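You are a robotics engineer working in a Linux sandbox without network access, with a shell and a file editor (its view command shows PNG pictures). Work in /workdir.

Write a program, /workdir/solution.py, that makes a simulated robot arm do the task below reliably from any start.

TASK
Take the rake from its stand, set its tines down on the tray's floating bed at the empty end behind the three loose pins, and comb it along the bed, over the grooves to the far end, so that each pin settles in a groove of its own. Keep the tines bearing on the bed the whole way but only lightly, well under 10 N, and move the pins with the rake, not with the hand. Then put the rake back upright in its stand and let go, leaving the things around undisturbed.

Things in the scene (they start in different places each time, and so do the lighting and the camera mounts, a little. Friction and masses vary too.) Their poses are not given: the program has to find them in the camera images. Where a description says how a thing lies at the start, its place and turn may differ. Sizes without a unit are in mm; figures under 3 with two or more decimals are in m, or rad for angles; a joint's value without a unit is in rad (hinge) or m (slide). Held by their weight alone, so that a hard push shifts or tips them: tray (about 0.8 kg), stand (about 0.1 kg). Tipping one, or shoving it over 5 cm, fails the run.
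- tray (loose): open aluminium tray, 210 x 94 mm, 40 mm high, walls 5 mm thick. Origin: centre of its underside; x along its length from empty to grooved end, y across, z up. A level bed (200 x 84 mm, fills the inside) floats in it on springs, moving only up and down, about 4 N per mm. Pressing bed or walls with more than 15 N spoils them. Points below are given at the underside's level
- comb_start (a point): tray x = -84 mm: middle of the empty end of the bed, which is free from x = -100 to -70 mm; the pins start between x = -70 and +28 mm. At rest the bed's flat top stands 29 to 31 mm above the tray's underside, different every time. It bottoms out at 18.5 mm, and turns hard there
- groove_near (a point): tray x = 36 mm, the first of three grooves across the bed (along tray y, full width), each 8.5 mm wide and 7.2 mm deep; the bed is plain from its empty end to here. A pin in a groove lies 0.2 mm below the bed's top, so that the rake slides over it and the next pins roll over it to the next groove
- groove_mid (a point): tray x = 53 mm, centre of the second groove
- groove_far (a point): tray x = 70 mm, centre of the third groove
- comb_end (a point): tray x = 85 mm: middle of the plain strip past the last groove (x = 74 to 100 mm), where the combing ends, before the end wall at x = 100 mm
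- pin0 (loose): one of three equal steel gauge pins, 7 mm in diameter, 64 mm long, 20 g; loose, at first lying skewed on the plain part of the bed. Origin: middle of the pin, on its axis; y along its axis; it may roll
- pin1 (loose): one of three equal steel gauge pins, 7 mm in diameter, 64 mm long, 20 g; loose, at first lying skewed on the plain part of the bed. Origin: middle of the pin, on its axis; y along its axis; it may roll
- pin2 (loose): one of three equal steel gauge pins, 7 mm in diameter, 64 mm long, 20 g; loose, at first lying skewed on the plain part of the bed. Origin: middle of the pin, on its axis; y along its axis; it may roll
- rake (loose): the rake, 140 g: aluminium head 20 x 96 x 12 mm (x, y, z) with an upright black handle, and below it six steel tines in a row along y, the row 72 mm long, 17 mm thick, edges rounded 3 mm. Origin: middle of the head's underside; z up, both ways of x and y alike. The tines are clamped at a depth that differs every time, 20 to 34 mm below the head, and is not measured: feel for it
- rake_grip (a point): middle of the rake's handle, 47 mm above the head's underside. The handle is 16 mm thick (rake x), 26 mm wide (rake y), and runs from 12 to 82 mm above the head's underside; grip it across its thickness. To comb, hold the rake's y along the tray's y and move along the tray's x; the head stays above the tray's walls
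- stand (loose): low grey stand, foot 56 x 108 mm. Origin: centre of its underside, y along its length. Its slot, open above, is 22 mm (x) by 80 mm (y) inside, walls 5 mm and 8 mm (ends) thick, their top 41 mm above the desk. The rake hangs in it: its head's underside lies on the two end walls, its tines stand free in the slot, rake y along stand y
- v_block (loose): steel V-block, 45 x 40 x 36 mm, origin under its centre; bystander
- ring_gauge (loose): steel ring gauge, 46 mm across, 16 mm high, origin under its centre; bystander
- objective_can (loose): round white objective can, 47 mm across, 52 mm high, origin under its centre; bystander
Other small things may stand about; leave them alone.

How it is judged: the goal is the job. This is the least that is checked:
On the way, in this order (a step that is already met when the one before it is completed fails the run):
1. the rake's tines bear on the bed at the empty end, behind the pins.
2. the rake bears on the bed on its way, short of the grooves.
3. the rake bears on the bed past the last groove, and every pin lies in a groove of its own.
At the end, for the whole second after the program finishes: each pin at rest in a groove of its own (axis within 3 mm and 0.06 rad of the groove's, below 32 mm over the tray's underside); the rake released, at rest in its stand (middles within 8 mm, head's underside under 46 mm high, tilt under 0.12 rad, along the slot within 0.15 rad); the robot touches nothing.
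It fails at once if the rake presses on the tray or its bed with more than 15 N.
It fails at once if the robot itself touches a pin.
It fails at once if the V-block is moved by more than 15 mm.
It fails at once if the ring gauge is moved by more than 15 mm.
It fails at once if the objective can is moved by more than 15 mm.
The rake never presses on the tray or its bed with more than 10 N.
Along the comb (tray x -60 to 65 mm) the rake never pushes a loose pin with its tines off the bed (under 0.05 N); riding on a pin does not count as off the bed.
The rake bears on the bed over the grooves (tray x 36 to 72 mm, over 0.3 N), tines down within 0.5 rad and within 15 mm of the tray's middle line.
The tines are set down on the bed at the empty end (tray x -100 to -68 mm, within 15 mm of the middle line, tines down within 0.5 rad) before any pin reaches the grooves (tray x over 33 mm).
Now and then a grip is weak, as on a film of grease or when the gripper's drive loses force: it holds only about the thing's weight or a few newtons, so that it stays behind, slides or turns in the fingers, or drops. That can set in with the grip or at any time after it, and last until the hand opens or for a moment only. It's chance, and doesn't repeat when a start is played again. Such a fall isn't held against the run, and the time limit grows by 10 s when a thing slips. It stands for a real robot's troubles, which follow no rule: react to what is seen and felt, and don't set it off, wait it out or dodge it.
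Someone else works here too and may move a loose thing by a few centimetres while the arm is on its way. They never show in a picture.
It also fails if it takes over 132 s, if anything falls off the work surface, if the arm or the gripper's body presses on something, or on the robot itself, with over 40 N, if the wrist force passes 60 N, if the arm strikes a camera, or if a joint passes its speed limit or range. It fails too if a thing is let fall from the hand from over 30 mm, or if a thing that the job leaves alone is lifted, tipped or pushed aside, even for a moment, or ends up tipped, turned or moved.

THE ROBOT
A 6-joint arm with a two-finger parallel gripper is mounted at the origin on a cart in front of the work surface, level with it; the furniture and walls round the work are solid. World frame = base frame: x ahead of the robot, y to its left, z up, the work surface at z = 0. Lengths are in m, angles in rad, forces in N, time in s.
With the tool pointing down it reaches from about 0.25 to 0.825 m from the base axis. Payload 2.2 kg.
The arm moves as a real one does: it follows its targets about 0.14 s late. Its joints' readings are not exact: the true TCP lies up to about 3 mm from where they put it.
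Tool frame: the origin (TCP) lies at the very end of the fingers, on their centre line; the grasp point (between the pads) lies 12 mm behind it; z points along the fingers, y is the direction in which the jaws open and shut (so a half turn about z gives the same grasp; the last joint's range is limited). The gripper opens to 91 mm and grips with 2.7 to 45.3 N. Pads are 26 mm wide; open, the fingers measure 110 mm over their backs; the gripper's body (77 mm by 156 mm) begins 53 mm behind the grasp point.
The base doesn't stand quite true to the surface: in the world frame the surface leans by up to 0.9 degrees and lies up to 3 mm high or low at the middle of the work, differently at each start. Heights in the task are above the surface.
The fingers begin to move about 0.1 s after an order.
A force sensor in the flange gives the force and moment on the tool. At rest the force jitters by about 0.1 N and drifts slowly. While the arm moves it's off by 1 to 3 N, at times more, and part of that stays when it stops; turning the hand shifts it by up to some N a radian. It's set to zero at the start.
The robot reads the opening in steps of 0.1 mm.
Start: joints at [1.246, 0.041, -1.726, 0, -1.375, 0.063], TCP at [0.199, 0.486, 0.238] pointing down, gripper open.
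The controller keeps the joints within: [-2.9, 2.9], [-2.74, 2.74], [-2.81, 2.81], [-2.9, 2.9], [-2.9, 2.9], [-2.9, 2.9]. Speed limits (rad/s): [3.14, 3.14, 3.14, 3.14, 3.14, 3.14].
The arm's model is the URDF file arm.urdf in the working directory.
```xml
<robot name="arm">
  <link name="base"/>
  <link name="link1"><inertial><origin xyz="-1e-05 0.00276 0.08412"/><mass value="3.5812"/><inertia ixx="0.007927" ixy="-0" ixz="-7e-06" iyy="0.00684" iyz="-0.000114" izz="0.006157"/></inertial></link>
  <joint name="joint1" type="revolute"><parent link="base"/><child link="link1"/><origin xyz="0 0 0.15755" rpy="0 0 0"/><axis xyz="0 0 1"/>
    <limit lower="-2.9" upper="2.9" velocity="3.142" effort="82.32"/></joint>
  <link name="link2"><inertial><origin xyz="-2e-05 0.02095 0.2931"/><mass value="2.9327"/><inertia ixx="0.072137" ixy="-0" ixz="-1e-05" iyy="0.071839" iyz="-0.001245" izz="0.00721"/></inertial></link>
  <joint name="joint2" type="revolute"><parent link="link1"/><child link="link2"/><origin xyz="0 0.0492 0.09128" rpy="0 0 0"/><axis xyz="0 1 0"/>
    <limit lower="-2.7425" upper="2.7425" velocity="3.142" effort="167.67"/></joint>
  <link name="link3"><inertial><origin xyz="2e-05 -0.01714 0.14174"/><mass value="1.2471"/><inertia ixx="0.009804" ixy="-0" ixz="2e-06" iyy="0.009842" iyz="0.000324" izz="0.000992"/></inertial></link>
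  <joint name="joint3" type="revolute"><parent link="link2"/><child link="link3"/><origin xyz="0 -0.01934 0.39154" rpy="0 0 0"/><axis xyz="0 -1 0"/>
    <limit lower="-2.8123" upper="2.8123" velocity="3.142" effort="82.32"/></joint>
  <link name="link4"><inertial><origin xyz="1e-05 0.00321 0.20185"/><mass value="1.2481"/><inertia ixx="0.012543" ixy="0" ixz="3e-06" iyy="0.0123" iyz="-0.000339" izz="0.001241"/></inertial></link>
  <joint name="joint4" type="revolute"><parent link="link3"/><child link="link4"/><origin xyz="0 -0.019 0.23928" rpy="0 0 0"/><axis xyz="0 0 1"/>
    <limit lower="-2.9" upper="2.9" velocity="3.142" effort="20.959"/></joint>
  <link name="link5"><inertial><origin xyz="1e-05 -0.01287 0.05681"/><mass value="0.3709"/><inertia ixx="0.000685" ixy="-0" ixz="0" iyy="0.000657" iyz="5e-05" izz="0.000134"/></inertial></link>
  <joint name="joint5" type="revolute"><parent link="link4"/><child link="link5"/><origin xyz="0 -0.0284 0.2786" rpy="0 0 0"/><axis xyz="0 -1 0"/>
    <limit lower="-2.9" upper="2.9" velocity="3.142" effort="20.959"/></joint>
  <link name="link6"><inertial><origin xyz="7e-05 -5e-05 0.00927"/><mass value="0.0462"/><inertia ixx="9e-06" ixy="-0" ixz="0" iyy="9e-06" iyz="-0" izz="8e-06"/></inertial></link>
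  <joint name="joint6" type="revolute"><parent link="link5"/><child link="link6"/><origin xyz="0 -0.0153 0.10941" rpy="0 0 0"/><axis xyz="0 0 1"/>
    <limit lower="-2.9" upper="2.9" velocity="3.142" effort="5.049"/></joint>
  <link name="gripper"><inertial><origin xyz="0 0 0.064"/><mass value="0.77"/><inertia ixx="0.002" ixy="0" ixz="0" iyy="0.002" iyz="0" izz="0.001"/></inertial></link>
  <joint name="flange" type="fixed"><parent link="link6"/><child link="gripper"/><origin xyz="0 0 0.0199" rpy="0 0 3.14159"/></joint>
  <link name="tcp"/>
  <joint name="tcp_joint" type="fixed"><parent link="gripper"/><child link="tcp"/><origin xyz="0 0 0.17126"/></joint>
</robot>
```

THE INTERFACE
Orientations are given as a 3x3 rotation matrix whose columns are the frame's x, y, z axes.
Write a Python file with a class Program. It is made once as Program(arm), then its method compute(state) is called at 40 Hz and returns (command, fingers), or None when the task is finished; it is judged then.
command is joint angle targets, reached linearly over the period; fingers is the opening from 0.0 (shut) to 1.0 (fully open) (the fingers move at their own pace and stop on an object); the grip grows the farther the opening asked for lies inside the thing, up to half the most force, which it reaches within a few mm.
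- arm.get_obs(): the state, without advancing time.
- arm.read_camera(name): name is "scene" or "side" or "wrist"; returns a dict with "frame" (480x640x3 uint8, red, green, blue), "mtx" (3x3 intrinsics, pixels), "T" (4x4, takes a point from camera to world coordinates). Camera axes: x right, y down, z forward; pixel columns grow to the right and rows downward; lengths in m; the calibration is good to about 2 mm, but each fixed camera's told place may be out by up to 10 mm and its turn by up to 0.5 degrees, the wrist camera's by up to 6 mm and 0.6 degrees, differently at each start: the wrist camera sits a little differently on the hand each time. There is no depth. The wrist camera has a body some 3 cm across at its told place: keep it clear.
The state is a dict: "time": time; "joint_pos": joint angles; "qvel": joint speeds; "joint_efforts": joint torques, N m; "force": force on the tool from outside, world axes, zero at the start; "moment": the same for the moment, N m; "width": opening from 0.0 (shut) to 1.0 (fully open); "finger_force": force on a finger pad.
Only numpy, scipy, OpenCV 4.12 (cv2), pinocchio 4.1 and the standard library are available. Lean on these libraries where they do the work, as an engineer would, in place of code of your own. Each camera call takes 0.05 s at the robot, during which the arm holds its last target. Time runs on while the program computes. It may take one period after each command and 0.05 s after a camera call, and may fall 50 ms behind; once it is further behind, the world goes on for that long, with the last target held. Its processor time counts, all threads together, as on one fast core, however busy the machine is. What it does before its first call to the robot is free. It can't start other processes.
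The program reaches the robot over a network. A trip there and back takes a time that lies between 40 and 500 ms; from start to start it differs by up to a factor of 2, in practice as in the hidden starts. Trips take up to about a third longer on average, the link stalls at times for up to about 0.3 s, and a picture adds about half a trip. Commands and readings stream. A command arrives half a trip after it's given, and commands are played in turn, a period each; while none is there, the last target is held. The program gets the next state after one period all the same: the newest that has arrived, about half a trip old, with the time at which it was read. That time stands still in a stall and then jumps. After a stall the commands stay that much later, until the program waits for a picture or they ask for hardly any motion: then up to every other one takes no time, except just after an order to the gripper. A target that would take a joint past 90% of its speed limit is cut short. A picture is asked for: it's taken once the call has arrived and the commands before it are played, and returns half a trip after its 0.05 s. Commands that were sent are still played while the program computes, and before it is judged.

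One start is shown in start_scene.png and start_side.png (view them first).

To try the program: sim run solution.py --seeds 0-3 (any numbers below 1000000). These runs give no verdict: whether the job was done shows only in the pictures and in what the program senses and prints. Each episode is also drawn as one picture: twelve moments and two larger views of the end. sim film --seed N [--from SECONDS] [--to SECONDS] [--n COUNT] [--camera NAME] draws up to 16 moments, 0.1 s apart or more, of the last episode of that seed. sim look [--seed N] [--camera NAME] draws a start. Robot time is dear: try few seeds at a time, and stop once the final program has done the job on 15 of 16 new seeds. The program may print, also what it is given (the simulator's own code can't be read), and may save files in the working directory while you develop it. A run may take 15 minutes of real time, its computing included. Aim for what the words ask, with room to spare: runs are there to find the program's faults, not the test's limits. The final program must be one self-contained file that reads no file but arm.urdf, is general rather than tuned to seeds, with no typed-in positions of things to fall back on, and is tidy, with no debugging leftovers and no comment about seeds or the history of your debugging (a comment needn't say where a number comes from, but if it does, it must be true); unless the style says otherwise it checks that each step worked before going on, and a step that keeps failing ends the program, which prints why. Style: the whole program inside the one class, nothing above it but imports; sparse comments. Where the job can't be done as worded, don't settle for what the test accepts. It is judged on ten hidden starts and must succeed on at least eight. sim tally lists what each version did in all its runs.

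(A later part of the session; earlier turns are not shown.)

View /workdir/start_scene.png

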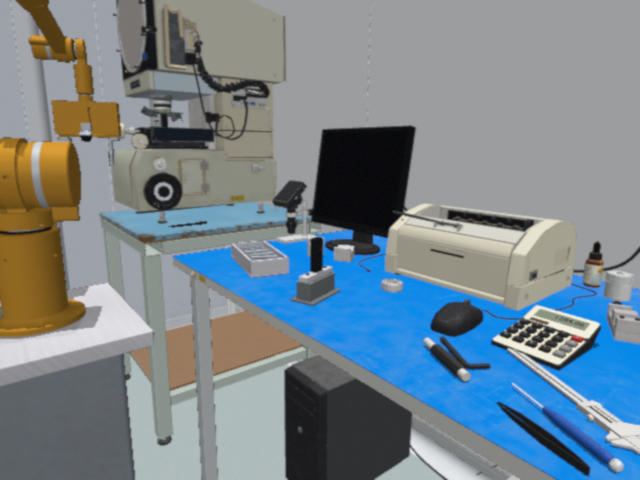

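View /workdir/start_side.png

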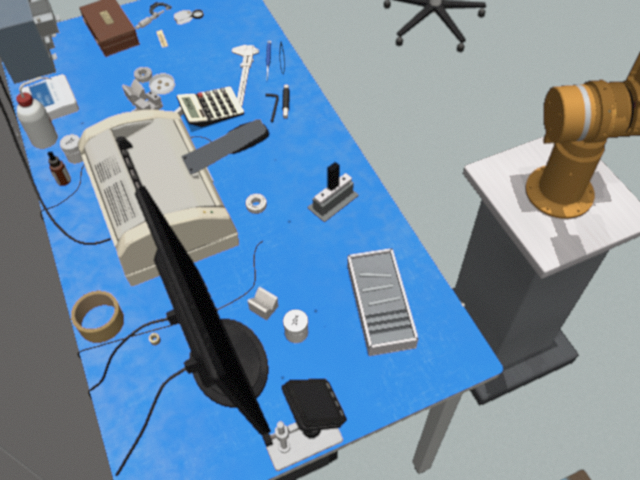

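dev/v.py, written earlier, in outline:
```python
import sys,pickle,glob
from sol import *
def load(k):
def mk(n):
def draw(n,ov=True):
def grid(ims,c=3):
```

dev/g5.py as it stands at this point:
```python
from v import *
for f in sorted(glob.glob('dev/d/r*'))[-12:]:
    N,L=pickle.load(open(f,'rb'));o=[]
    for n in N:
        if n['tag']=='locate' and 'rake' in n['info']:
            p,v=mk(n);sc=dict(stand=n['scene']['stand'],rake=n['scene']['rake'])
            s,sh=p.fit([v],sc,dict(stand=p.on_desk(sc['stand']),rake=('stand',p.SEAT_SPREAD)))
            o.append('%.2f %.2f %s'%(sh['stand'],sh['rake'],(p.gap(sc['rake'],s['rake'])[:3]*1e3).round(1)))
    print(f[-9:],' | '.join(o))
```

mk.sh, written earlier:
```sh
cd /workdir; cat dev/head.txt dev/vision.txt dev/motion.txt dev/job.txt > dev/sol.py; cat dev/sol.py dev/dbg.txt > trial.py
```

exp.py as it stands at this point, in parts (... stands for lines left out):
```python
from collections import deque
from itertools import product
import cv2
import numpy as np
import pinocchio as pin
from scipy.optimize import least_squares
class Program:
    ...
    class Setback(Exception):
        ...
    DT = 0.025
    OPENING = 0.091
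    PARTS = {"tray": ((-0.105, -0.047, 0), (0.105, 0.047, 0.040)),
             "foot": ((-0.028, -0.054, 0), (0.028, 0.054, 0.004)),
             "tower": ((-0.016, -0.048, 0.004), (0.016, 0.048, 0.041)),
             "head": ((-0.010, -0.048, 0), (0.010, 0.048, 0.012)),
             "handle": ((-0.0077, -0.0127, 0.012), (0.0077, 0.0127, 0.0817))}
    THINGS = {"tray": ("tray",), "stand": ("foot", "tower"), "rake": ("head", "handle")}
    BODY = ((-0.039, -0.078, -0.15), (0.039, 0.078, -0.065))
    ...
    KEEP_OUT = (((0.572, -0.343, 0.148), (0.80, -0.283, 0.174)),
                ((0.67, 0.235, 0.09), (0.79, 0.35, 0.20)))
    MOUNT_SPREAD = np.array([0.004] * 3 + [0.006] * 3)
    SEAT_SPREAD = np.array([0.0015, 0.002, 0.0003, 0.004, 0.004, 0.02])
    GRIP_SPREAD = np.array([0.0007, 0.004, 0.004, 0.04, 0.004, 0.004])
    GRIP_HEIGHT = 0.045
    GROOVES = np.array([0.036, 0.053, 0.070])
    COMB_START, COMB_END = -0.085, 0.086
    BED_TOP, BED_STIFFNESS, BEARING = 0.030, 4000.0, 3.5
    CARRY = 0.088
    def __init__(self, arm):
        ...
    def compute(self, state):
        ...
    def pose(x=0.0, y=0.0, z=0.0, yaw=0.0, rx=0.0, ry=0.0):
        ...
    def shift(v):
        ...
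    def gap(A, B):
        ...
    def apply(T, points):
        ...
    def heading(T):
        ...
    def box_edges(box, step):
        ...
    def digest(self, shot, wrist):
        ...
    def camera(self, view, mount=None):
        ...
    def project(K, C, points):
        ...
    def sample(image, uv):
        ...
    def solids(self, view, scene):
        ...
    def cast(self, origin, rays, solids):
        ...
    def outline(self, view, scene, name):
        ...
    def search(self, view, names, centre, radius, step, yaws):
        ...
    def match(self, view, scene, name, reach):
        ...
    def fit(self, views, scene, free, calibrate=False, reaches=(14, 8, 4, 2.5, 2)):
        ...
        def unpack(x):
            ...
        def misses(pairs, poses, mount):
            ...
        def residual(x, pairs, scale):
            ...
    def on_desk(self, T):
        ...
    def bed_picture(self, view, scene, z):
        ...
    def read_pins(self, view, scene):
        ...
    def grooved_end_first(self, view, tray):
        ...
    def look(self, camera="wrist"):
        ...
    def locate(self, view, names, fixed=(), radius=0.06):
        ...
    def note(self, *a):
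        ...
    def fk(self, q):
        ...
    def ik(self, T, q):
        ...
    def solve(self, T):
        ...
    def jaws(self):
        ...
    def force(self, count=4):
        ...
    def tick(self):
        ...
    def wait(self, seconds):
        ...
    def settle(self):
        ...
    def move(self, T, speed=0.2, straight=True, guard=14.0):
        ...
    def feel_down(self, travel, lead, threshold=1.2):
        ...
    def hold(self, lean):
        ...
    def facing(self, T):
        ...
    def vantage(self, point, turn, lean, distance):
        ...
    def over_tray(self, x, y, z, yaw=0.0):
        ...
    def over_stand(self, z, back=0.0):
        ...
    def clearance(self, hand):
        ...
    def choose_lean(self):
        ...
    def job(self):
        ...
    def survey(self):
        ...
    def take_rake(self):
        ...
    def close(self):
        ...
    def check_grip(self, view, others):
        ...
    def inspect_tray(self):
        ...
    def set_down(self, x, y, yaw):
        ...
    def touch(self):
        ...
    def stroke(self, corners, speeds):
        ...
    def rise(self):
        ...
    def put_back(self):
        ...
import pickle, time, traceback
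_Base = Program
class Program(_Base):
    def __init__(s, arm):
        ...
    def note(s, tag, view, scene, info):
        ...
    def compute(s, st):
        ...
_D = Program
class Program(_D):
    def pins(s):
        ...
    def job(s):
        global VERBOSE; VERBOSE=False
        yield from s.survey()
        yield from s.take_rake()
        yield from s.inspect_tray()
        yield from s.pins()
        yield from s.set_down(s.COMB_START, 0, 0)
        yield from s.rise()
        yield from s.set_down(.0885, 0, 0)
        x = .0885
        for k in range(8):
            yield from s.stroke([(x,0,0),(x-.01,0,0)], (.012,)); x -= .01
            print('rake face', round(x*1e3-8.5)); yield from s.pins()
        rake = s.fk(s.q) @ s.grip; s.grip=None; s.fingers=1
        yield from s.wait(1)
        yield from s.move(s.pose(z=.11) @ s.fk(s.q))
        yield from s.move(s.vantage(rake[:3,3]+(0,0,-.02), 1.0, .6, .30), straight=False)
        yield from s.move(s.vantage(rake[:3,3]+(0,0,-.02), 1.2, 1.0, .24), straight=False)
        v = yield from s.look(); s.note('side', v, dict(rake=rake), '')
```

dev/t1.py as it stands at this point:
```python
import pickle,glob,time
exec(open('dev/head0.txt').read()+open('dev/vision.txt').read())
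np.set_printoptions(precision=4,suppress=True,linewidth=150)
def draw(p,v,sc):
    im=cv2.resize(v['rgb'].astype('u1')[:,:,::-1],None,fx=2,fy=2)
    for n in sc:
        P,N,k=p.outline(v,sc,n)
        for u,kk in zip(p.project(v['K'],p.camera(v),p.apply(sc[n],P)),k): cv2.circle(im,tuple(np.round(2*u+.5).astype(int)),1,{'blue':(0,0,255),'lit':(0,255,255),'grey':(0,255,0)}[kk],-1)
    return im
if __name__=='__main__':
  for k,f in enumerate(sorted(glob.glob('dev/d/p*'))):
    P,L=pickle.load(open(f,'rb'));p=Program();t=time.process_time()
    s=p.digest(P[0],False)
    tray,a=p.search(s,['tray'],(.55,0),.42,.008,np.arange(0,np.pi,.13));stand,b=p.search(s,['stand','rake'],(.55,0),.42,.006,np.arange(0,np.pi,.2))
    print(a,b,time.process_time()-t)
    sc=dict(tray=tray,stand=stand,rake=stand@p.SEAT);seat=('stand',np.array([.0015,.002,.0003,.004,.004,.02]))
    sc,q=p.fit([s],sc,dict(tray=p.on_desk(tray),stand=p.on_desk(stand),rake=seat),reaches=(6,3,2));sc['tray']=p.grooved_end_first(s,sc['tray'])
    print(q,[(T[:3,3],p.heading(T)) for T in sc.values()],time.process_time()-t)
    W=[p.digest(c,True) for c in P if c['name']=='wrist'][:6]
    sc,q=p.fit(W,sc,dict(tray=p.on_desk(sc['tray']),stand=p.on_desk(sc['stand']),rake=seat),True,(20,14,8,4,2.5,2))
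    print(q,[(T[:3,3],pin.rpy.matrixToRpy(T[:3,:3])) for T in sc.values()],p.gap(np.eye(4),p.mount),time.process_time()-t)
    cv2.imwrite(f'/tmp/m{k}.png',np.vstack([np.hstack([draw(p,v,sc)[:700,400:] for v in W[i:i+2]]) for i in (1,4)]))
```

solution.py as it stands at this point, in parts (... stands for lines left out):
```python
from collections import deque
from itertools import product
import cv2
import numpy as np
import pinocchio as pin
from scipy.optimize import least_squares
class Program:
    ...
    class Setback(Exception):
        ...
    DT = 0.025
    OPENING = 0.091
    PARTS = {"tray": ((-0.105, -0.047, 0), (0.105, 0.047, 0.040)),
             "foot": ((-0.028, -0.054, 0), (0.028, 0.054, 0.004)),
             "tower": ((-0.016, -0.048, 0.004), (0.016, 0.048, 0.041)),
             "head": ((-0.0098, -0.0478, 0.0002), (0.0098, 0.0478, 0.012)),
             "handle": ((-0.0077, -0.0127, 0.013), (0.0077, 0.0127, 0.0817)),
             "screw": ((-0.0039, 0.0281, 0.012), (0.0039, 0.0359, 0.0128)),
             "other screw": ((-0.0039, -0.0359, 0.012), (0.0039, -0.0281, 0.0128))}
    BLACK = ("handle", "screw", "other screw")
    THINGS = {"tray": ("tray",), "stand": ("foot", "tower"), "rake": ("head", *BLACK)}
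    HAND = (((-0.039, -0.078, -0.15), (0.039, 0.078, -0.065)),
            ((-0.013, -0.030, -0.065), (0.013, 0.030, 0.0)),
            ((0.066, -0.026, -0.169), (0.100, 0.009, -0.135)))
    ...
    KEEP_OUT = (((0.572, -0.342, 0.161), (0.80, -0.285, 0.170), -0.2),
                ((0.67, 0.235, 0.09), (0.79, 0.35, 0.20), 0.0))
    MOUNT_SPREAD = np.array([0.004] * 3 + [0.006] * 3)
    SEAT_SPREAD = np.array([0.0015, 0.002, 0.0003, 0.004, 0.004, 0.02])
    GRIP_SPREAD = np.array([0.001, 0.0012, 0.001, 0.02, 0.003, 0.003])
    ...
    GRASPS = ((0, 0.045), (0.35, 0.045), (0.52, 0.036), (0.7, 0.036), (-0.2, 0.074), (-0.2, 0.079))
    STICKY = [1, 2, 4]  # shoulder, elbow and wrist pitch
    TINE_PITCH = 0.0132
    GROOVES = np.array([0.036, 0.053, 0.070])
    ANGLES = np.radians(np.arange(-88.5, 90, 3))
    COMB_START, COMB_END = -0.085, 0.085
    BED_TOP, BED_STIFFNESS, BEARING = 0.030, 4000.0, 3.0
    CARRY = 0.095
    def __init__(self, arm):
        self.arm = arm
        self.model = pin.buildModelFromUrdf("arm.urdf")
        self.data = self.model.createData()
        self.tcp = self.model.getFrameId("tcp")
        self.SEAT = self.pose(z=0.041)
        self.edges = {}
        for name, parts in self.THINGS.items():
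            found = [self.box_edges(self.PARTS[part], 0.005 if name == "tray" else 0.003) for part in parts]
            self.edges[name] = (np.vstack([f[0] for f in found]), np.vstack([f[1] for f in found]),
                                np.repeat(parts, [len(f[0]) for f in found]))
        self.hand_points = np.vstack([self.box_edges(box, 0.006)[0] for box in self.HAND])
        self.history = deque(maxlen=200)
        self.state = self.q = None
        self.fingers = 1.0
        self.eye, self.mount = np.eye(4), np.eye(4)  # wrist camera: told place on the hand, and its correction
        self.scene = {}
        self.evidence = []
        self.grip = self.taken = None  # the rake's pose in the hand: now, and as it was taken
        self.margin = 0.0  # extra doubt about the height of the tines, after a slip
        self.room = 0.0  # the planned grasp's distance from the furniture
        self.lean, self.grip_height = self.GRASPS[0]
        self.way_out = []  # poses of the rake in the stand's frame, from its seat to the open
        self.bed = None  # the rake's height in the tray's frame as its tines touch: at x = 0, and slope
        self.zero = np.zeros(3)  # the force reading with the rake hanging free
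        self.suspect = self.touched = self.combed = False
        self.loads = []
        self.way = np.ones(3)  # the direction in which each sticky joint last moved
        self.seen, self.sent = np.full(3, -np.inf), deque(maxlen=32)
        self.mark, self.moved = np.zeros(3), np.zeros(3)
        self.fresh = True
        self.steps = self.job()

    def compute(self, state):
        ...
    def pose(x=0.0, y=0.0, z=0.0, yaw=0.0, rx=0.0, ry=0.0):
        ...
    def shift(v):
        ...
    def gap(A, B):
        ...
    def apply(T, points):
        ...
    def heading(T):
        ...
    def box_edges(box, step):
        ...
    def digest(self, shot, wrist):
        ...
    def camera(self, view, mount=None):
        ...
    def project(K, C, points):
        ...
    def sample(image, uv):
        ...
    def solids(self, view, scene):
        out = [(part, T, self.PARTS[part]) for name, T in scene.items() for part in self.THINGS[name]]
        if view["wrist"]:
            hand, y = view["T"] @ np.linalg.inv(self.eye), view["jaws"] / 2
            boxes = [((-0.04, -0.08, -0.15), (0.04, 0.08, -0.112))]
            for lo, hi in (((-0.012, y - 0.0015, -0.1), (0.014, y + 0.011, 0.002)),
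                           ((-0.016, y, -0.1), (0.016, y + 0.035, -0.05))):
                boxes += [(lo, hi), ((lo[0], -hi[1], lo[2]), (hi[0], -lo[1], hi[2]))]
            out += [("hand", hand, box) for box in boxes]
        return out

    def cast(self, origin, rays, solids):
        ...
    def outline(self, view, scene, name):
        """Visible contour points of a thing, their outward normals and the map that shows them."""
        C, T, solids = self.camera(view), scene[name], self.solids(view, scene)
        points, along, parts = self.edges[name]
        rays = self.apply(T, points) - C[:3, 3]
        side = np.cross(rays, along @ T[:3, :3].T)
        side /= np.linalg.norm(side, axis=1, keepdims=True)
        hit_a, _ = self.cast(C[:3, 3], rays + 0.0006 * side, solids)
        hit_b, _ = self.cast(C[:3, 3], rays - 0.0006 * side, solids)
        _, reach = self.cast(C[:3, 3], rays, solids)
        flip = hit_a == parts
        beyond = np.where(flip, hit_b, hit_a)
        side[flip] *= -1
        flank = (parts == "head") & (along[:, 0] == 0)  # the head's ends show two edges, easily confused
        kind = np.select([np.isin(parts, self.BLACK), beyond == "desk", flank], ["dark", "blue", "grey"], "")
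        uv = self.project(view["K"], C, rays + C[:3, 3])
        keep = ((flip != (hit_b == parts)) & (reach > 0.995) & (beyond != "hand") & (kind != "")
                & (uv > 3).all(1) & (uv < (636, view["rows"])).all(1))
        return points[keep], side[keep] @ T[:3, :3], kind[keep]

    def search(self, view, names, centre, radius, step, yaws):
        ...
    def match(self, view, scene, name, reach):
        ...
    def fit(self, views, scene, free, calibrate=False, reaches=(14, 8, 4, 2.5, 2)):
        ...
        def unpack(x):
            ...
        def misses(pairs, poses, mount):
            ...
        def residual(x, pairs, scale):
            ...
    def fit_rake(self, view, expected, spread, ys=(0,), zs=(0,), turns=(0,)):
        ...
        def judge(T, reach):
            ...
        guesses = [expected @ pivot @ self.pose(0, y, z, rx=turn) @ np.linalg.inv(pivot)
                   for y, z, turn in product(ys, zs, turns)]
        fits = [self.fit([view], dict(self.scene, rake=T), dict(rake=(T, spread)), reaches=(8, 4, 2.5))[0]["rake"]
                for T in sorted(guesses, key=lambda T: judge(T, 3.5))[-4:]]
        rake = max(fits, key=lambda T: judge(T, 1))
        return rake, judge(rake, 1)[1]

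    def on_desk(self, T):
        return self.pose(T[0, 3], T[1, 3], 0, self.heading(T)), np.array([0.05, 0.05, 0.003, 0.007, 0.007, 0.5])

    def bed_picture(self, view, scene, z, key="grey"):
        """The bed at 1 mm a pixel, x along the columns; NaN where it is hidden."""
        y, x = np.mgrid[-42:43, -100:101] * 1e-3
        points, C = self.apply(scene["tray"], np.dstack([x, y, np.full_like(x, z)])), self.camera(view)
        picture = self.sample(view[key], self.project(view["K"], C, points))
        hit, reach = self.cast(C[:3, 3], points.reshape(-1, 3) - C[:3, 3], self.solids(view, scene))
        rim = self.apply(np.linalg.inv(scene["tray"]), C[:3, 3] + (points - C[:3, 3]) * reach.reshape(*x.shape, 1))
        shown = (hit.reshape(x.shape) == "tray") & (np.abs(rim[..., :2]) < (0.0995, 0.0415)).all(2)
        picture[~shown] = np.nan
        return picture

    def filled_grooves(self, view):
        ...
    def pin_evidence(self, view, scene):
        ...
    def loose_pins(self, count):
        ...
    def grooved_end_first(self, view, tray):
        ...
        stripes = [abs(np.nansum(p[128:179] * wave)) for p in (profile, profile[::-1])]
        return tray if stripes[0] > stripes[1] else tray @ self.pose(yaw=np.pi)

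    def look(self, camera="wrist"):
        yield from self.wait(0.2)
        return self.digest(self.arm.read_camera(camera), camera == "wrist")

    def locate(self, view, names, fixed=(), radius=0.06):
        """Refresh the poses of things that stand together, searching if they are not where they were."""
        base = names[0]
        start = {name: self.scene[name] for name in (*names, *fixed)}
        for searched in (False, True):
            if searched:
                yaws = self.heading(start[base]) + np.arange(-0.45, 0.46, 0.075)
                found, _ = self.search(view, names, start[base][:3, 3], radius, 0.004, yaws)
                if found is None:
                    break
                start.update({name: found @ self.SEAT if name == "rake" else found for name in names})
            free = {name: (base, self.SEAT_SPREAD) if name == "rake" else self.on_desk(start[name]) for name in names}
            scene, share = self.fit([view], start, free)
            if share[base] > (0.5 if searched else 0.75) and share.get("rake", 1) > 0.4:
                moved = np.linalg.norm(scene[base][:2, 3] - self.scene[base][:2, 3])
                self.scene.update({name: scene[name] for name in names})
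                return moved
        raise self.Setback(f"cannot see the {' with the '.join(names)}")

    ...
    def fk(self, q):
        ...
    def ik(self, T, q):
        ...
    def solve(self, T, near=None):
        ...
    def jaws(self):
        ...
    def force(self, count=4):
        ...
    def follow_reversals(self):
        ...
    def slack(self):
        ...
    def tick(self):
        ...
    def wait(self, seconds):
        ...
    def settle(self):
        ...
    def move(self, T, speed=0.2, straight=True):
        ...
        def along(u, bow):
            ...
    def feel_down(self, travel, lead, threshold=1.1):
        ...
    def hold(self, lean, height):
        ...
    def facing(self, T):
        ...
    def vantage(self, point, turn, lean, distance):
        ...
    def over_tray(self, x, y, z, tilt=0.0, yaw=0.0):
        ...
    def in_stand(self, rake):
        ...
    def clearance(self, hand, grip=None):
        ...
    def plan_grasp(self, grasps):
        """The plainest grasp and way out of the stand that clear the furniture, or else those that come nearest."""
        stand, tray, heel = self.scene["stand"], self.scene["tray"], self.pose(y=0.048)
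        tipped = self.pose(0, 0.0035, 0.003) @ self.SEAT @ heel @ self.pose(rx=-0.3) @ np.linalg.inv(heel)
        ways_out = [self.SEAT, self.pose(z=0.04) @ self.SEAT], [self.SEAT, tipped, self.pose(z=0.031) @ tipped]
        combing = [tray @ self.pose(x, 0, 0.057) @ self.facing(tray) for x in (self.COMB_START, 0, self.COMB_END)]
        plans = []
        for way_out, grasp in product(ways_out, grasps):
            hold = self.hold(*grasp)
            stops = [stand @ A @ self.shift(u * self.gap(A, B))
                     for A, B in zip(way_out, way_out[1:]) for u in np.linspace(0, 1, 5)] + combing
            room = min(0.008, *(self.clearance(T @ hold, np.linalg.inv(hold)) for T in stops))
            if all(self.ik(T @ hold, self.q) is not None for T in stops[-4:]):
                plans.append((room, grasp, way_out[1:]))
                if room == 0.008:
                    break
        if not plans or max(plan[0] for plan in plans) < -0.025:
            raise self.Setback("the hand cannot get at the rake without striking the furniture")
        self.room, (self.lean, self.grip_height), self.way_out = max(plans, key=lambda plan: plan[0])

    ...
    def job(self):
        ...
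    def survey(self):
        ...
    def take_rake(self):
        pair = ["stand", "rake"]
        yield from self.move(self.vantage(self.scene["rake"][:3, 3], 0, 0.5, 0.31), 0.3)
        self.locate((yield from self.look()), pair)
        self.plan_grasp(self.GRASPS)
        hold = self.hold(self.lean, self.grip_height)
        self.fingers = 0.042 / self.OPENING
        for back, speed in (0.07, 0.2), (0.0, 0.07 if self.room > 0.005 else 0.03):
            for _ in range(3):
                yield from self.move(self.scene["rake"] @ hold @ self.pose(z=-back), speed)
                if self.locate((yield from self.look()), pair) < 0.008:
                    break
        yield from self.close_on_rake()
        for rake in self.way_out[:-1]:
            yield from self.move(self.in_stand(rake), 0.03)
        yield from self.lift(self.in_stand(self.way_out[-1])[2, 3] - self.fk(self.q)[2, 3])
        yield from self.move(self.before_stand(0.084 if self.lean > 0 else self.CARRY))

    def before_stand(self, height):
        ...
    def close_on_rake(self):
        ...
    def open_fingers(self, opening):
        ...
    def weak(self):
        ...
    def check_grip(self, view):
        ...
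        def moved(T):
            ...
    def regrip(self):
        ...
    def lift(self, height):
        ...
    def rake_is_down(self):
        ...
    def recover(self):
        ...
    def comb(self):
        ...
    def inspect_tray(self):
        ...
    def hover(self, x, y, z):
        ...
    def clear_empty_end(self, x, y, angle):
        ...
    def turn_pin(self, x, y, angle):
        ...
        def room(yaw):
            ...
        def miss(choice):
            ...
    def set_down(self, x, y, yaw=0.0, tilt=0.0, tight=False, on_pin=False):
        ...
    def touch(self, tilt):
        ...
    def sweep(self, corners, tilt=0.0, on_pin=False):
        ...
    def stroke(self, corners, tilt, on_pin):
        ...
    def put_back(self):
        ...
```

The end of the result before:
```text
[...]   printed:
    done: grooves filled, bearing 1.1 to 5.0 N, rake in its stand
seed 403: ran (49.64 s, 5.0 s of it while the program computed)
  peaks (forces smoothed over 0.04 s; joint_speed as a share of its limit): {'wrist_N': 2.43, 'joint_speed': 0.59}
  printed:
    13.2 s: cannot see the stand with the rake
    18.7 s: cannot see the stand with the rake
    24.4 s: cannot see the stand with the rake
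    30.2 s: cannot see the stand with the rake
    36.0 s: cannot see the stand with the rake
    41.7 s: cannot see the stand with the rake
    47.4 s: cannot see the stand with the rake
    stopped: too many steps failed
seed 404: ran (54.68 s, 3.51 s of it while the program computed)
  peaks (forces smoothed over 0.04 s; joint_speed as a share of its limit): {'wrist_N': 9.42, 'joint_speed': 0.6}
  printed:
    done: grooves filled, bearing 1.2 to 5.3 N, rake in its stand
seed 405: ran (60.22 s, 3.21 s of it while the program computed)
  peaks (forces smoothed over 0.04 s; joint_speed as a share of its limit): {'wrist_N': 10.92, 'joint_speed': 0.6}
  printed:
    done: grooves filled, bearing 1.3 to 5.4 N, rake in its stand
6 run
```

```bash
cd /workdir && sed 's/>129/>13/; s/VERBOSE=False/VERBOSE=True/' trial.py > short.py && sim run short.py --seeds 403 | grep -v drawn; python dev/v.py -1; ls pics/*403*
```

View /tmp/a.png

```text
seed 403: ran (14.65 s, 1.97 s of it while the program computed)
  peaks (forces smoothed over 0.04 s; joint_speed as a share of its limit): {'wrist_N': 2.09, 'joint_speed': 0.59}
  printed:
    4.2 locate {'tray': 1.0} {'tray': array([ 0.493,  0.151, -0.002,  1.85 ])}
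    7.1 locate {'tray': 1.0} {'tray': array([ 0.489,  0.144, -0.001,  1.847])}
    7.1 calib {'tray': 1.0} {'tray': array([ 0.486,  0.151, -0.001,  1.85 ])}
    9.8 locate {'stand': 1.0, 'rake': 0.9934640522875817} {'stand': array([ 0.515, -0.323, -0.003,  1.4  ]), 'rake': array([ 0.516, -0.324,  0.038,  1.388])}
    9.8 stand moved 7 mm
    11.4 locate {'stand': 0.7565217391304347, 'rake': 0.941747572815534} {'stand': array([ 0.514, -0.323, -0.001,  1.403]), 'rake': array([ 0.515, -0.323,  0.04 ,  1.404])}
    DEBUG CUT
    dev/d/r1799225168969.pk combed False minshare {'grip': -1.0, 'locate': 0.76, 'calib': 1.0} lean 0 0.045 1 room 8.0 bed None 
1 run
pics/film_64_403.png
pics/film_65_403.png
```

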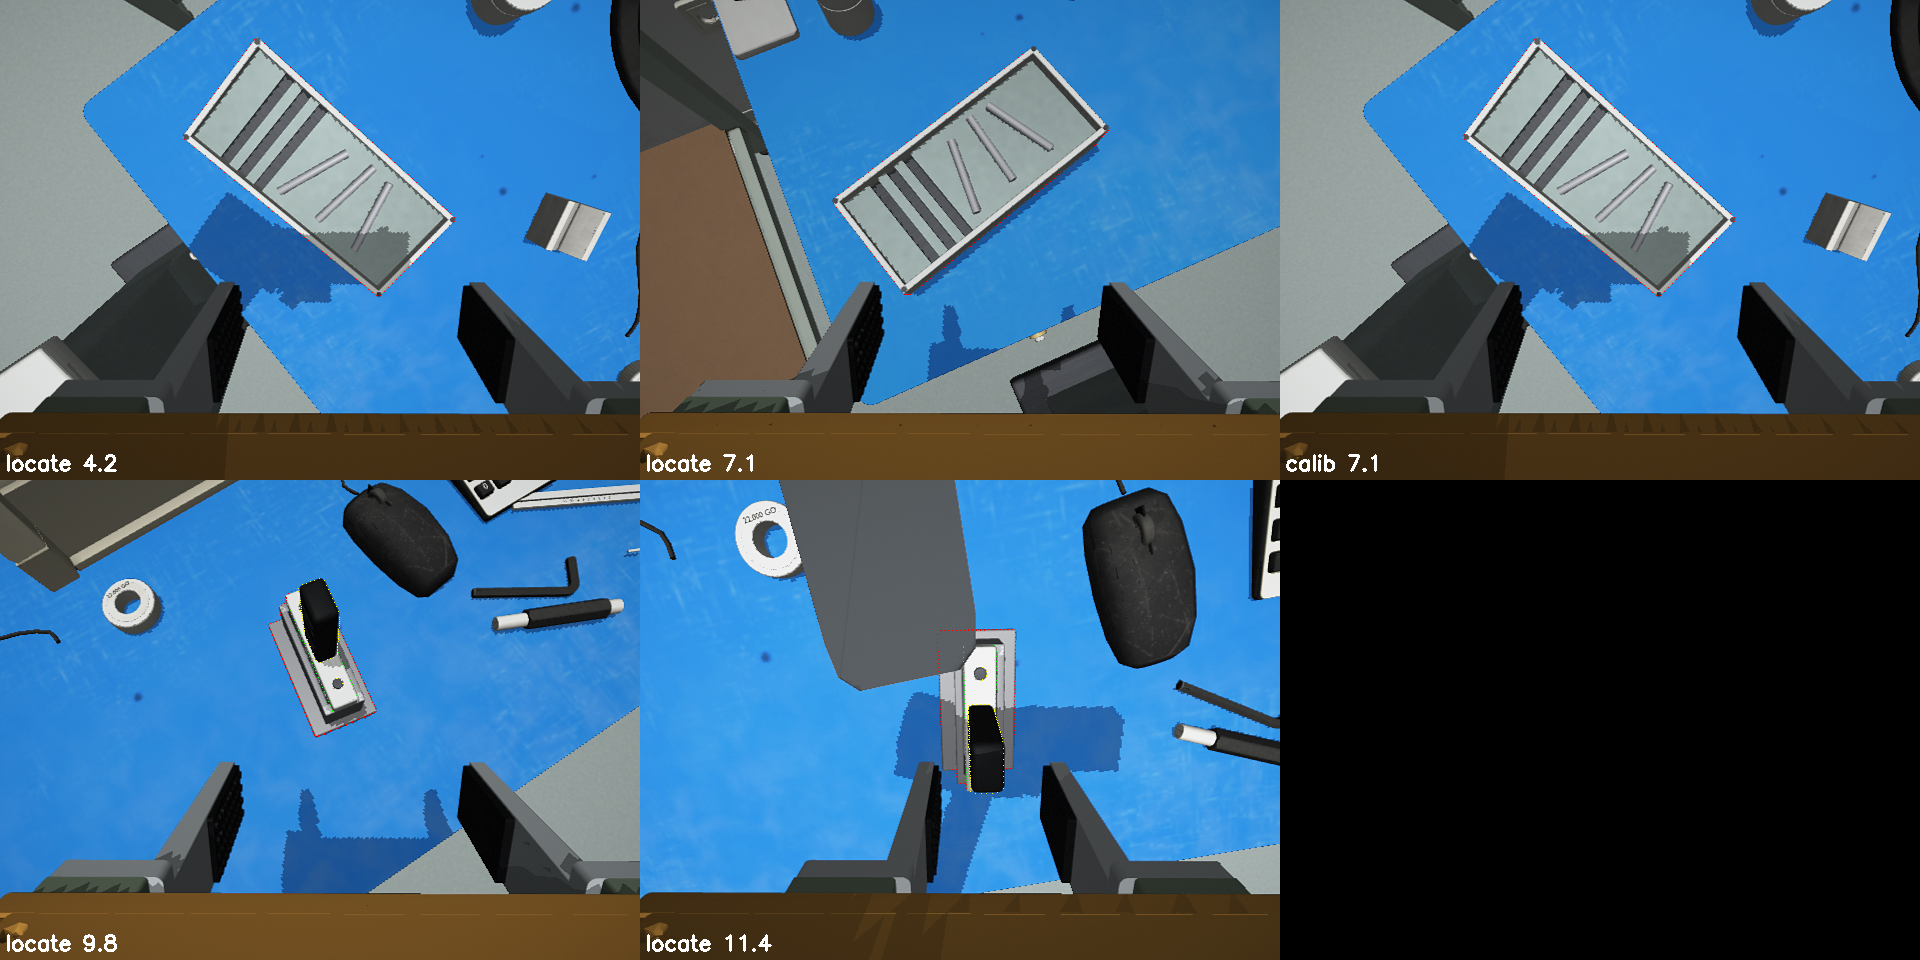

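```bash
cd /workdir && sed 's/>129/>15/; s/VERBOSE=False/VERBOSE=True/' trial.py > short.py && sim run short.py --seeds 403 | grep -v drawn | tail -7; python dev/v.py -1 4,5,6
```

View /tmp/a.png

```text
    11.2 locate {'stand': 0.7565217391304347, 'rake': 0.9473684210526315} {'stand': array([ 0.514, -0.323, -0.001,  1.403]), 'rake': array([ 0.515, -0.323,  0.04 ,  1.403])}
    12.9 locate {'stand': 0.4666666666666667, 'rake': 0.5} {'stand': array([ 0.514, -0.323, -0.   ,  1.402]), 'rake': array([ 0.514, -0.323,  0.041,  1.41 ])}
    12.9 locate {'stand': 0.4666666666666667, 'rake': 0.5} {'stand': array([ 0.514, -0.323, -0.   ,  1.402]), 'rake': array([ 0.514, -0.323,  0.041,  1.41 ])}
    12.9 s: cannot see the stand with the rake
    DEBUG CUT
    dev/d/r1799225211952.pk combed False minshare {'grip': -1.0, 'locate': 0.47, 'calib': 1.0} lean 0 0.045 1 room 8.0 bed None 
1 run
```

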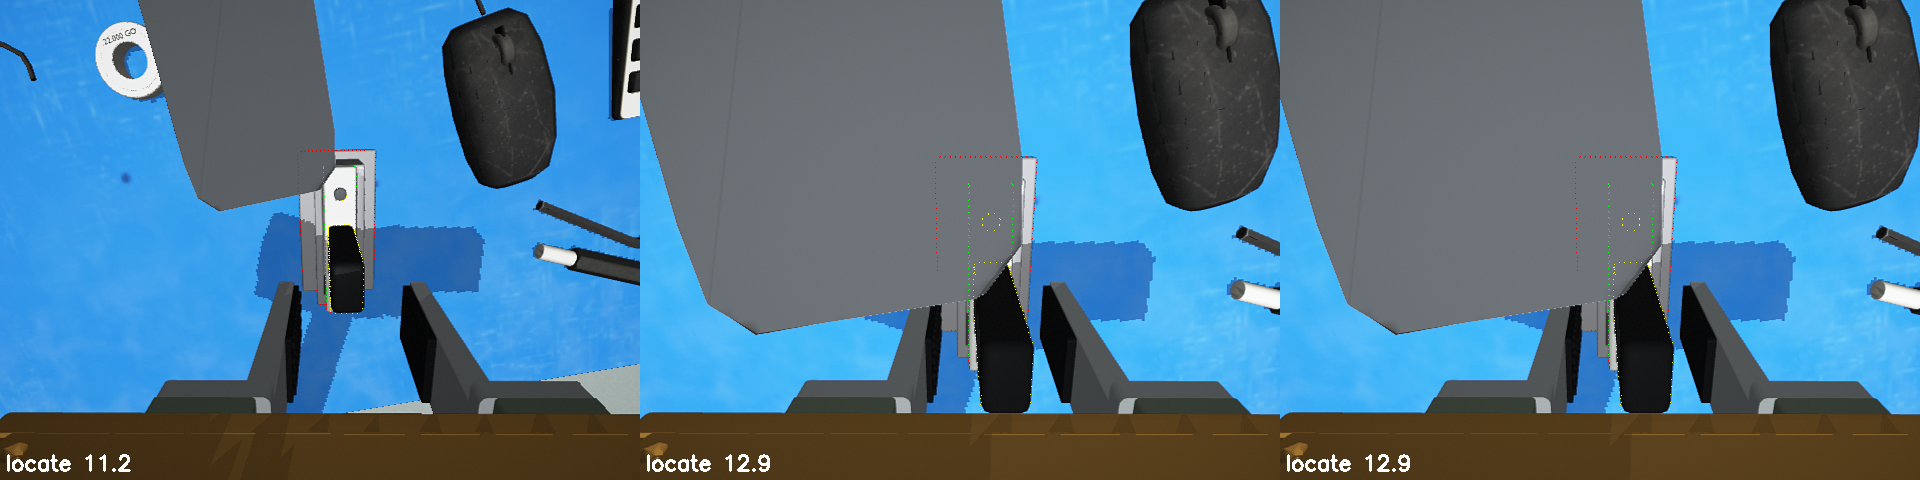

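```bash
cd /workdir && python - <<'E'
v=open('dev/vision.txt').read()
old='''            out += [("hand", hand, box) for box in boxes]
        return out
'''
assert old in v
v=v.replace(old,'''            out += [("mask", hand, box) for box in boxes] + self.furniture
        return out
''').replace('(beyond != "hand")','(beyond != "mask")')
open('dev/vision.txt','w').write(v)
h=open('dev/head.txt').read()
h=h.replace('''        self.history = deque''','''        self.furniture = [("mask", self.pose(*lo, ry=-np.arctan(slope)), ((0, 0, 0), np.subtract(hi, lo)))
                          for lo, hi, slope in self.KEEP_OUT]
        self.history = deque''')
open('dev/head.txt','w').write(h)
m=open('dev/motion.txt').read()
old=m[m.index("                plans.append((room, grasp"):]
m=m.replace(old,'''                eye = (stand @ self.SEAT @ hold @ self.eye)[:3, 3]
                hidden = self.cast(eye, self.apply(stand @ self.SEAT, self.edges["rake"][0]) - eye, self.furniture)[1] < 1
                plans.append((room, not hidden.any(), grasp, way_out[1:]))
                if plans[-1][:2] == (0.008, True):
                    break
        if not plans or max(plan[0] for plan in plans) < -0.025:
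            raise self.Setback("the hand cannot get at the rake without striking the furniture")
        self.room, _, (self.lean, self.grip_height), self.way_out = max(plans, key=lambda plan: plan[:2])
''').replace('''                hidden = self.cast(eye, self.apply(stand @ self.SEAT, self.edges["rake"][0]) - eye, self.furniture)[1] < 1
''','''                rays = self.apply(stand @ self.SEAT, self.edges["rake"][0]) - eye
                hidden = self.cast(eye, rays, self.furniture)[1] < 1
''').replace('"""The plainest grasp and way out of the stand that clear the furniture, or else those that come nearest."""','"""The plainest grasp and way out that clear the furniture and keep the rake in sight, or the next best."""')
open('dev/motion.txt','w').write(m)
E
sh dev/mk.sh; cat dev/t9.py; python dev/v.py -1 4,5; cat > dev/t11.py <<'E'
from v import *
from collections import Counter
N,L=load(-1)
for n in N[4:6]:
    p,v=mk(n);sc=dict(stand=n['scene']['stand'],rake=n['scene']['rake'])
    print(p.fit([v],sc,dict(stand=p.on_desk(sc['stand']),rake=('stand',p.SEAT_SPREAD)))[1])
p.scene['tray']=N[2]['scene']['tray'];p.q=[l for l in L if l['time']<9.8][-1]['cmd'];p.plan_grasp(p.GRASPS);print(p.lean,p.grip_height,p.room)
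E
python dev/t11.py
```

View /tmp/a.png

```text
from v import *
import time
O=np.load('dev/poses.npy');p=Program(None);p.q=np.array([-.5,.2,-1.7,0,-1.2,0])
for i,(s,t) in enumerate(O):
    p.scene=dict(stand=p.pose(s[0],s[1],0,np.radians(s[2]+90)),tray=p.pose(t[0],t[1],0,np.radians(t[2]+90)));t0=time.time()
    try: p.plan_grasp(p.GRASPS)
    except Exception as e: print(e)
    if p.lean or p.room<.008 or p.grip_height>.05: print(i,s,t[0].round(2),round(np.degrees(p.lean)),p.grip_height,len(p.way_out),round(p.room*1e3,1),round(time.time()-t0,2))
{'stand': 1.0, 'rake': 0.984375}
{'stand': 1.0, 'rake': 0.8301886792452831}
0.35 0.045 0.008
```

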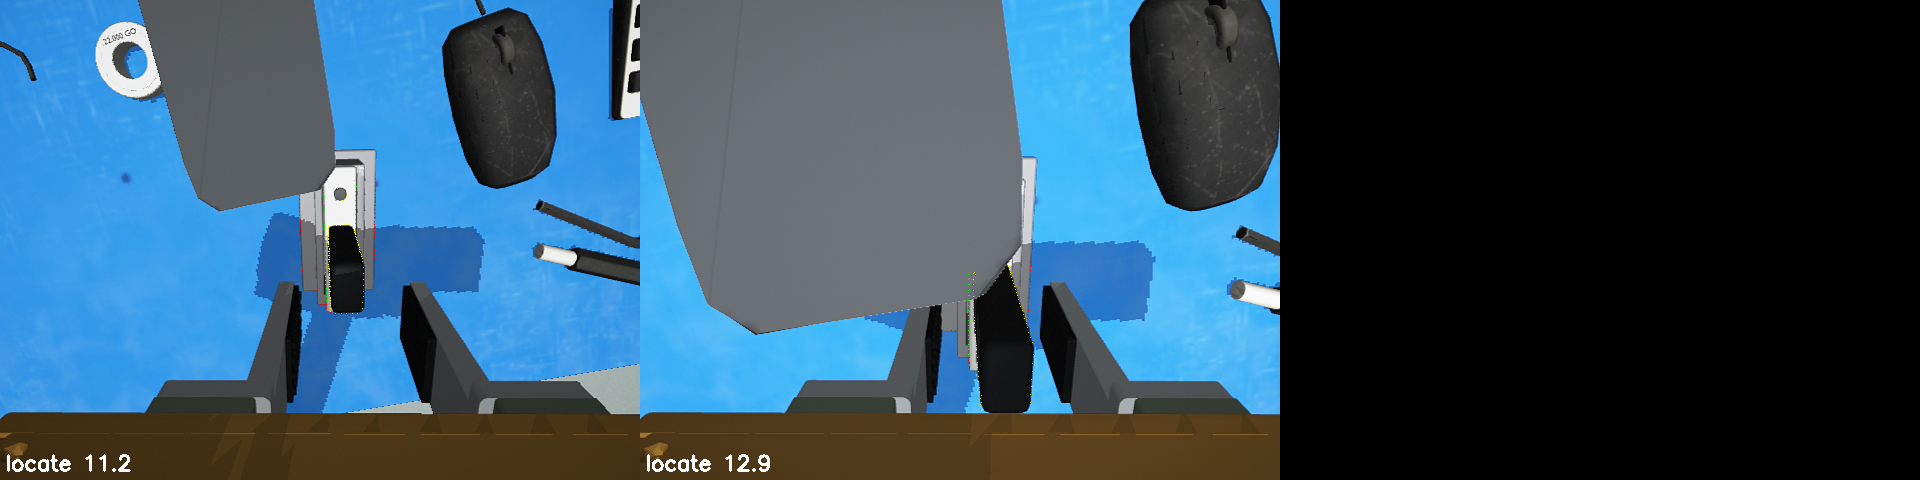

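```bash
cd /workdir && python - <<'E'
m=open('dev/motion.txt').read()
old='''            if share[base] > (0.5 if searched else 0.75) and share.get("rake", 1) > 0.4:
'''
assert old in m
m=m.replace(old,'''            if max(share.values()) > (0.5 if searched else 0.75) and share.get("rake", 1) > 0.4:
''')
open('dev/motion.txt','w').write(m)
s=open('dev/t9.py').read().replace("for i,(s,t)","p.eye=load(-1)[0][0]['eye']\nfor i,(s,t)")
open('dev/t9.py','w').write(s)
E
sh dev/mk.sh; python dev/t9.py; cat > dev/g5.py <<'E'
from v import *
for f in sorted(glob.glob('dev/d/r*'))[-34:]:
    N,L=pickle.load(open(f,'rb'));o=[]
    for n in N:
        if n['tag']=='locate' and 'stand' in n['info'] and n['info']['stand']>.5 and n['scene']['stand'][0,3]>.5:
            p,v=mk(n);sc={k:n['scene'][k] for k in('stand','rake')};fr=dict(stand=p.on_desk(sc['stand']))
            if 'rake' in n['info']: fr['rake']=('stand',p.SEAT_SPREAD)
            s,sh=p.fit([v],sc,fr)
            o.append('%.2f %.2f d%.1f'%(sh['stand'],sh.get('rake',9),np.linalg.norm(p.gap(sc['stand'],s['stand'])[:3])*1e3))
    if o: print(f[-9:],' | '.join(o[:6]))
E
python dev/g5.py
```

```text
2 [  0.5533  -0.221  -14.325 ] 0.53 20 0.045 1 8.0 0.01
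5 [  0.5843  -0.3394 -19.9504] 0.54 40 0.036 2 -0.6 0.03
9 [ 0.5314 -0.3375 11.2894] 0.6 20 0.045 1 8.0 0.0
16 [  0.557   -0.3436 -10.599 ] 0.58 40 0.036 2 8.0 0.03
18 [ 0.5534 -0.2514  6.6347] 0.45 40 0.036 1 8.0 0.01
19 [ 0.4159 -0.2045 20.8239] 0.6 30 0.036 1 8.0 0.01
22 [ 0.5068 -0.3567 19.4608] 0.53 20 0.045 1 8.0 0.0
23 [ 0.5667 -0.241  11.4892] 0.49 40 0.036 2 6.4 0.04
25 [ 0.514  -0.3146 -4.6589] 0.42 20 0.045 1 8.0 0.01
44 [  0.6077  -0.3482 -13.7226] 0.56 30 0.036 2 -24.4 0.03
47 [  0.4836  -0.2816 -14.5476] 0.58 20 0.045 1 8.0 0.0
53 [ 0.5877 -0.2582 14.1512] 0.51 -11 0.079 1 -18.3 0.03
55 [ 0.6076 -0.2344 -5.971 ] 0.47 -11 0.079 1 8.0 0.01
275178.pk 1.00 0.97 d0.1 | 0.99 0.94 d0.1 | 1.00 0.96 d0.1 | 1.00 9.00 d0.0 | 1.00 0.95 d0.1
866086.pk 1.00 0.98 d0.2 | 1.00 0.98 d0.0 | 1.00 0.94 d0.1 | 1.00 9.00 d0.0 | 1.00 0.95 d0.1
979975.pk 0.99 0.99 d0.1 | 0.95 0.98 d0.0 | 1.00 0.97 d0.0 | 0.99 9.00 d0.0 | 0.99 1.00 d0.2
206602.pk 1.00 0.99 d0.4 | 1.00 0.98 d0.4 | 1.00 0.92 d2.6 | 1.00 0.92 d2.6 | 1.00 9.00 d1.2 | 1.00 1.00 d0.6
262666.pk 1.00 0.97 d0.4 | 1.00 0.98 d0.4 | 1.00 0.99 d0.5
558126.pk 1.00 1.00 d0.1 | 1.00 0.99 d0.3 | 1.00 0.99 d0.2 | 1.00 9.00 d0.0 | 1.00 0.98 d0.0
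566439.pk 1.00 0.96 d0.4 | 1.00 1.00 d0.3 | 1.00 0.90 d0.9 | 1.00 9.00 d0.0 | 1.00 0.99 d0.4
571896.pk 1.00 0.99 d0.5 | 1.00 0.99 d0.4 | 1.00 0.88 d10.2 | 1.00 0.89 d8.9 | 1.00 9.00 d0.0 | 1.00 0.99 d0.4
714004.pk 1.00 0.98 d0.5 | 1.00 0.98 d0.1 | 1.00 0.99 d0.3 | 1.00 9.00 d0.0 | 1.00 0.98 d0.3
739579.pk 1.00 1.00 d0.3 | 1.00 1.00 d0.7 | 1.00 0.94 d0.0 | 1.00 9.00 d0.0 | 1.00 0.99 d0.6
780859.pk 0.99 0.89 d0.1 | 1.00 0.95 d0.7 | 1.00 0.87 d0.8 | 0.88 9.00 d0.0 | 1.00 0.96 d0.3
717543.pk 0.99 0.87 d0.2 | 1.00 0.94 d0.5 | 1.00 0.84 d0.2 | 1.00 9.00 d0.0 | 0.99 0.94 d0.1
766336.pk 1.00 1.00 d0.3 | 1.00 0.99 d0.0 | 0.99 0.95 d0.1 | 1.00 9.00 d0.0 | 1.00 1.00 d0.0
293672.pk 0.99 0.96 d0.0 | 1.00 0.99 d0.0 | 1.00 0.96 d0.0
677483.pk 1.00 0.96 d0.1 | 1.00 1.00 d0.0 | 1.00 0.95 d0.0 | 1.00 9.00 d0.2 | 1.00 0.99 d0.0
068380.pk 1.00 0.78 d0.1 | 1.00 0.97 d0.0 | 1.00 0.96 d0.0 | 1.00 9.00 d0.0 | 0.98 1.00 d0.0
346438.pk 1.00 0.74 d0.0 | 1.00 0.96 d0.0 | 1.00 0.96 d0.0 | 1.00 9.00 d0.0 | 0.99 0.99 d0.0
578976.pk 1.00 0.78 d0.0 | 1.00 0.95 d0.0 | 1.00 0.96 d0.0 | 1.00 9.00 d0.0 | 1.00 0.99 d0.0
168969.pk 1.00 0.99 d0.0 | 1.00 0.98 d0.7
211952.pk 1.00 1.00 d0.0 | 1.00 0.98 d0.5
```

```bash
cd /workdir && python - <<'E'
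v=open('dev/vision.txt').read()
old=v[v.index('    def on_desk'):v.index('    def bed_picture')]
v=v.replace(old,'''    def on_desk(self, T, doubt=0.05):
        return self.pose(T[0, 3], T[1, 3], 0, self.heading(T)), np.array([doubt, doubt, 0.003, 0.007, 0.007, 10 * doubt])

'''.replace("        return self.pose(T[0, 3], T[1, 3], 0, self.heading(T)), np.array([doubt, doubt, 0.003, 0.007, 0.007, 10 * doubt])","        spread = np.array([doubt, doubt, 0.003, 0.007, 0.007, 10 * doubt])\n        return self.pose(T[0, 3], T[1, 3], 0, self.heading(T)), spread"))
open('dev/vision.txt','w').write(v)
m=open('dev/motion.txt').read()
m=m.replace("def locate(self, view, names, fixed=(), radius=0.06):","def locate(self, view, names, fixed=(), doubt=0.05):").replace("start[base][:3, 3], radius, 0.004","start[base][:3, 3], 0.06, 0.004")
old='''            free = {name: (base, self.SEAT_SPREAD) if name == "rake" else self.on_desk(start[name]) for name in names}
'''
assert old in m
m=m.replace(old,'''            free = {name: (base, self.SEAT_SPREAD) for name in names}
            free[base] = self.on_desk(start[base], doubt)
''')
open('dev/motion.txt','w').write(m)
j=open('dev/job.txt').read()
old="if self.locate((yield from self.look()), pair) < 0.008:"
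assert old in j
j=j.replace(old,"if self.locate((yield from self.look()), pair, doubt=0.002) < 0.008:")
open('dev/job.txt','w').write(j)
E
sh dev/mk.sh; sed -i "s/p.on_desk(sc\['stand'\]))/p.on_desk(sc['stand'],.002))/" dev/g5.py; python dev/g5.py | grep -E "571896|206602|566439|780859"; cat > dev/t12.py <<'E'
from v import *
# a moved stand must still be followed under the tight prior
for k in ('677483','717543','766336'):
    N,L=load(k);G=[n for n in N if n['tag']=='locate' and 'rake' in n['info']]
    for n in G[1:3]:
        o=[]
        for d in ((.004,0,0),(0,.006,0),(.02,.015,.1),(0,-.03,0),(-.03,.02,-.2)):
            p,v=mk(n);S=n['scene']['stand'];p.scene=dict(stand=S@p.pose(d[0],d[1],0,d[2]));p.scene['rake']=p.scene['stand']@p.SEAT
            try: p.locate(v,['stand','rake'],doubt=.002);o.append('%.1f'%(1e3*np.linalg.norm(p.gap(S,p.scene['stand'])[:3])))
            except p.Setback: o.append('refused')
        print(k,o)
E
python dev/t12.py
```

```text
206602.pk 1.00 0.99 d0.4 | 1.00 0.98 d0.4 | 1.00 0.93 d1.6 | 1.00 0.93 d1.7 | 0.97 9.00 d1.1 | 1.00 1.00 d0.6
566439.pk 1.00 0.96 d0.4 | 1.00 1.00 d0.3 | 1.00 0.90 d0.9 | 1.00 9.00 d0.0 | 1.00 0.99 d0.4
571896.pk 1.00 0.99 d0.5 | 1.00 0.99 d0.4 | 1.00 0.87 d7.7 | 1.00 0.88 d8.5 | 1.00 9.00 d0.0 | 1.00 0.99 d0.4
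780859.pk 0.99 0.89 d0.1 | 1.00 0.95 d0.7 | 1.00 0.87 d0.7 | 0.88 9.00 d0.0 | 1.00 0.96 d0.3
677483 ['0.0', '0.1', '0.0', '0.0', '0.0']
677483 ['0.0', '0.1', '0.0', '0.0', '0.0']
717543 ['0.5', '0.4', '0.4', '0.5', '0.4']
717543 ['0.2', '0.6', '0.5', '0.3', 'refused']
766336 ['0.0', '0.1', '0.0', '0.0', '0.0']
766336 ['0.0', '0.1', '2.8', '0.0', '0.1']
```

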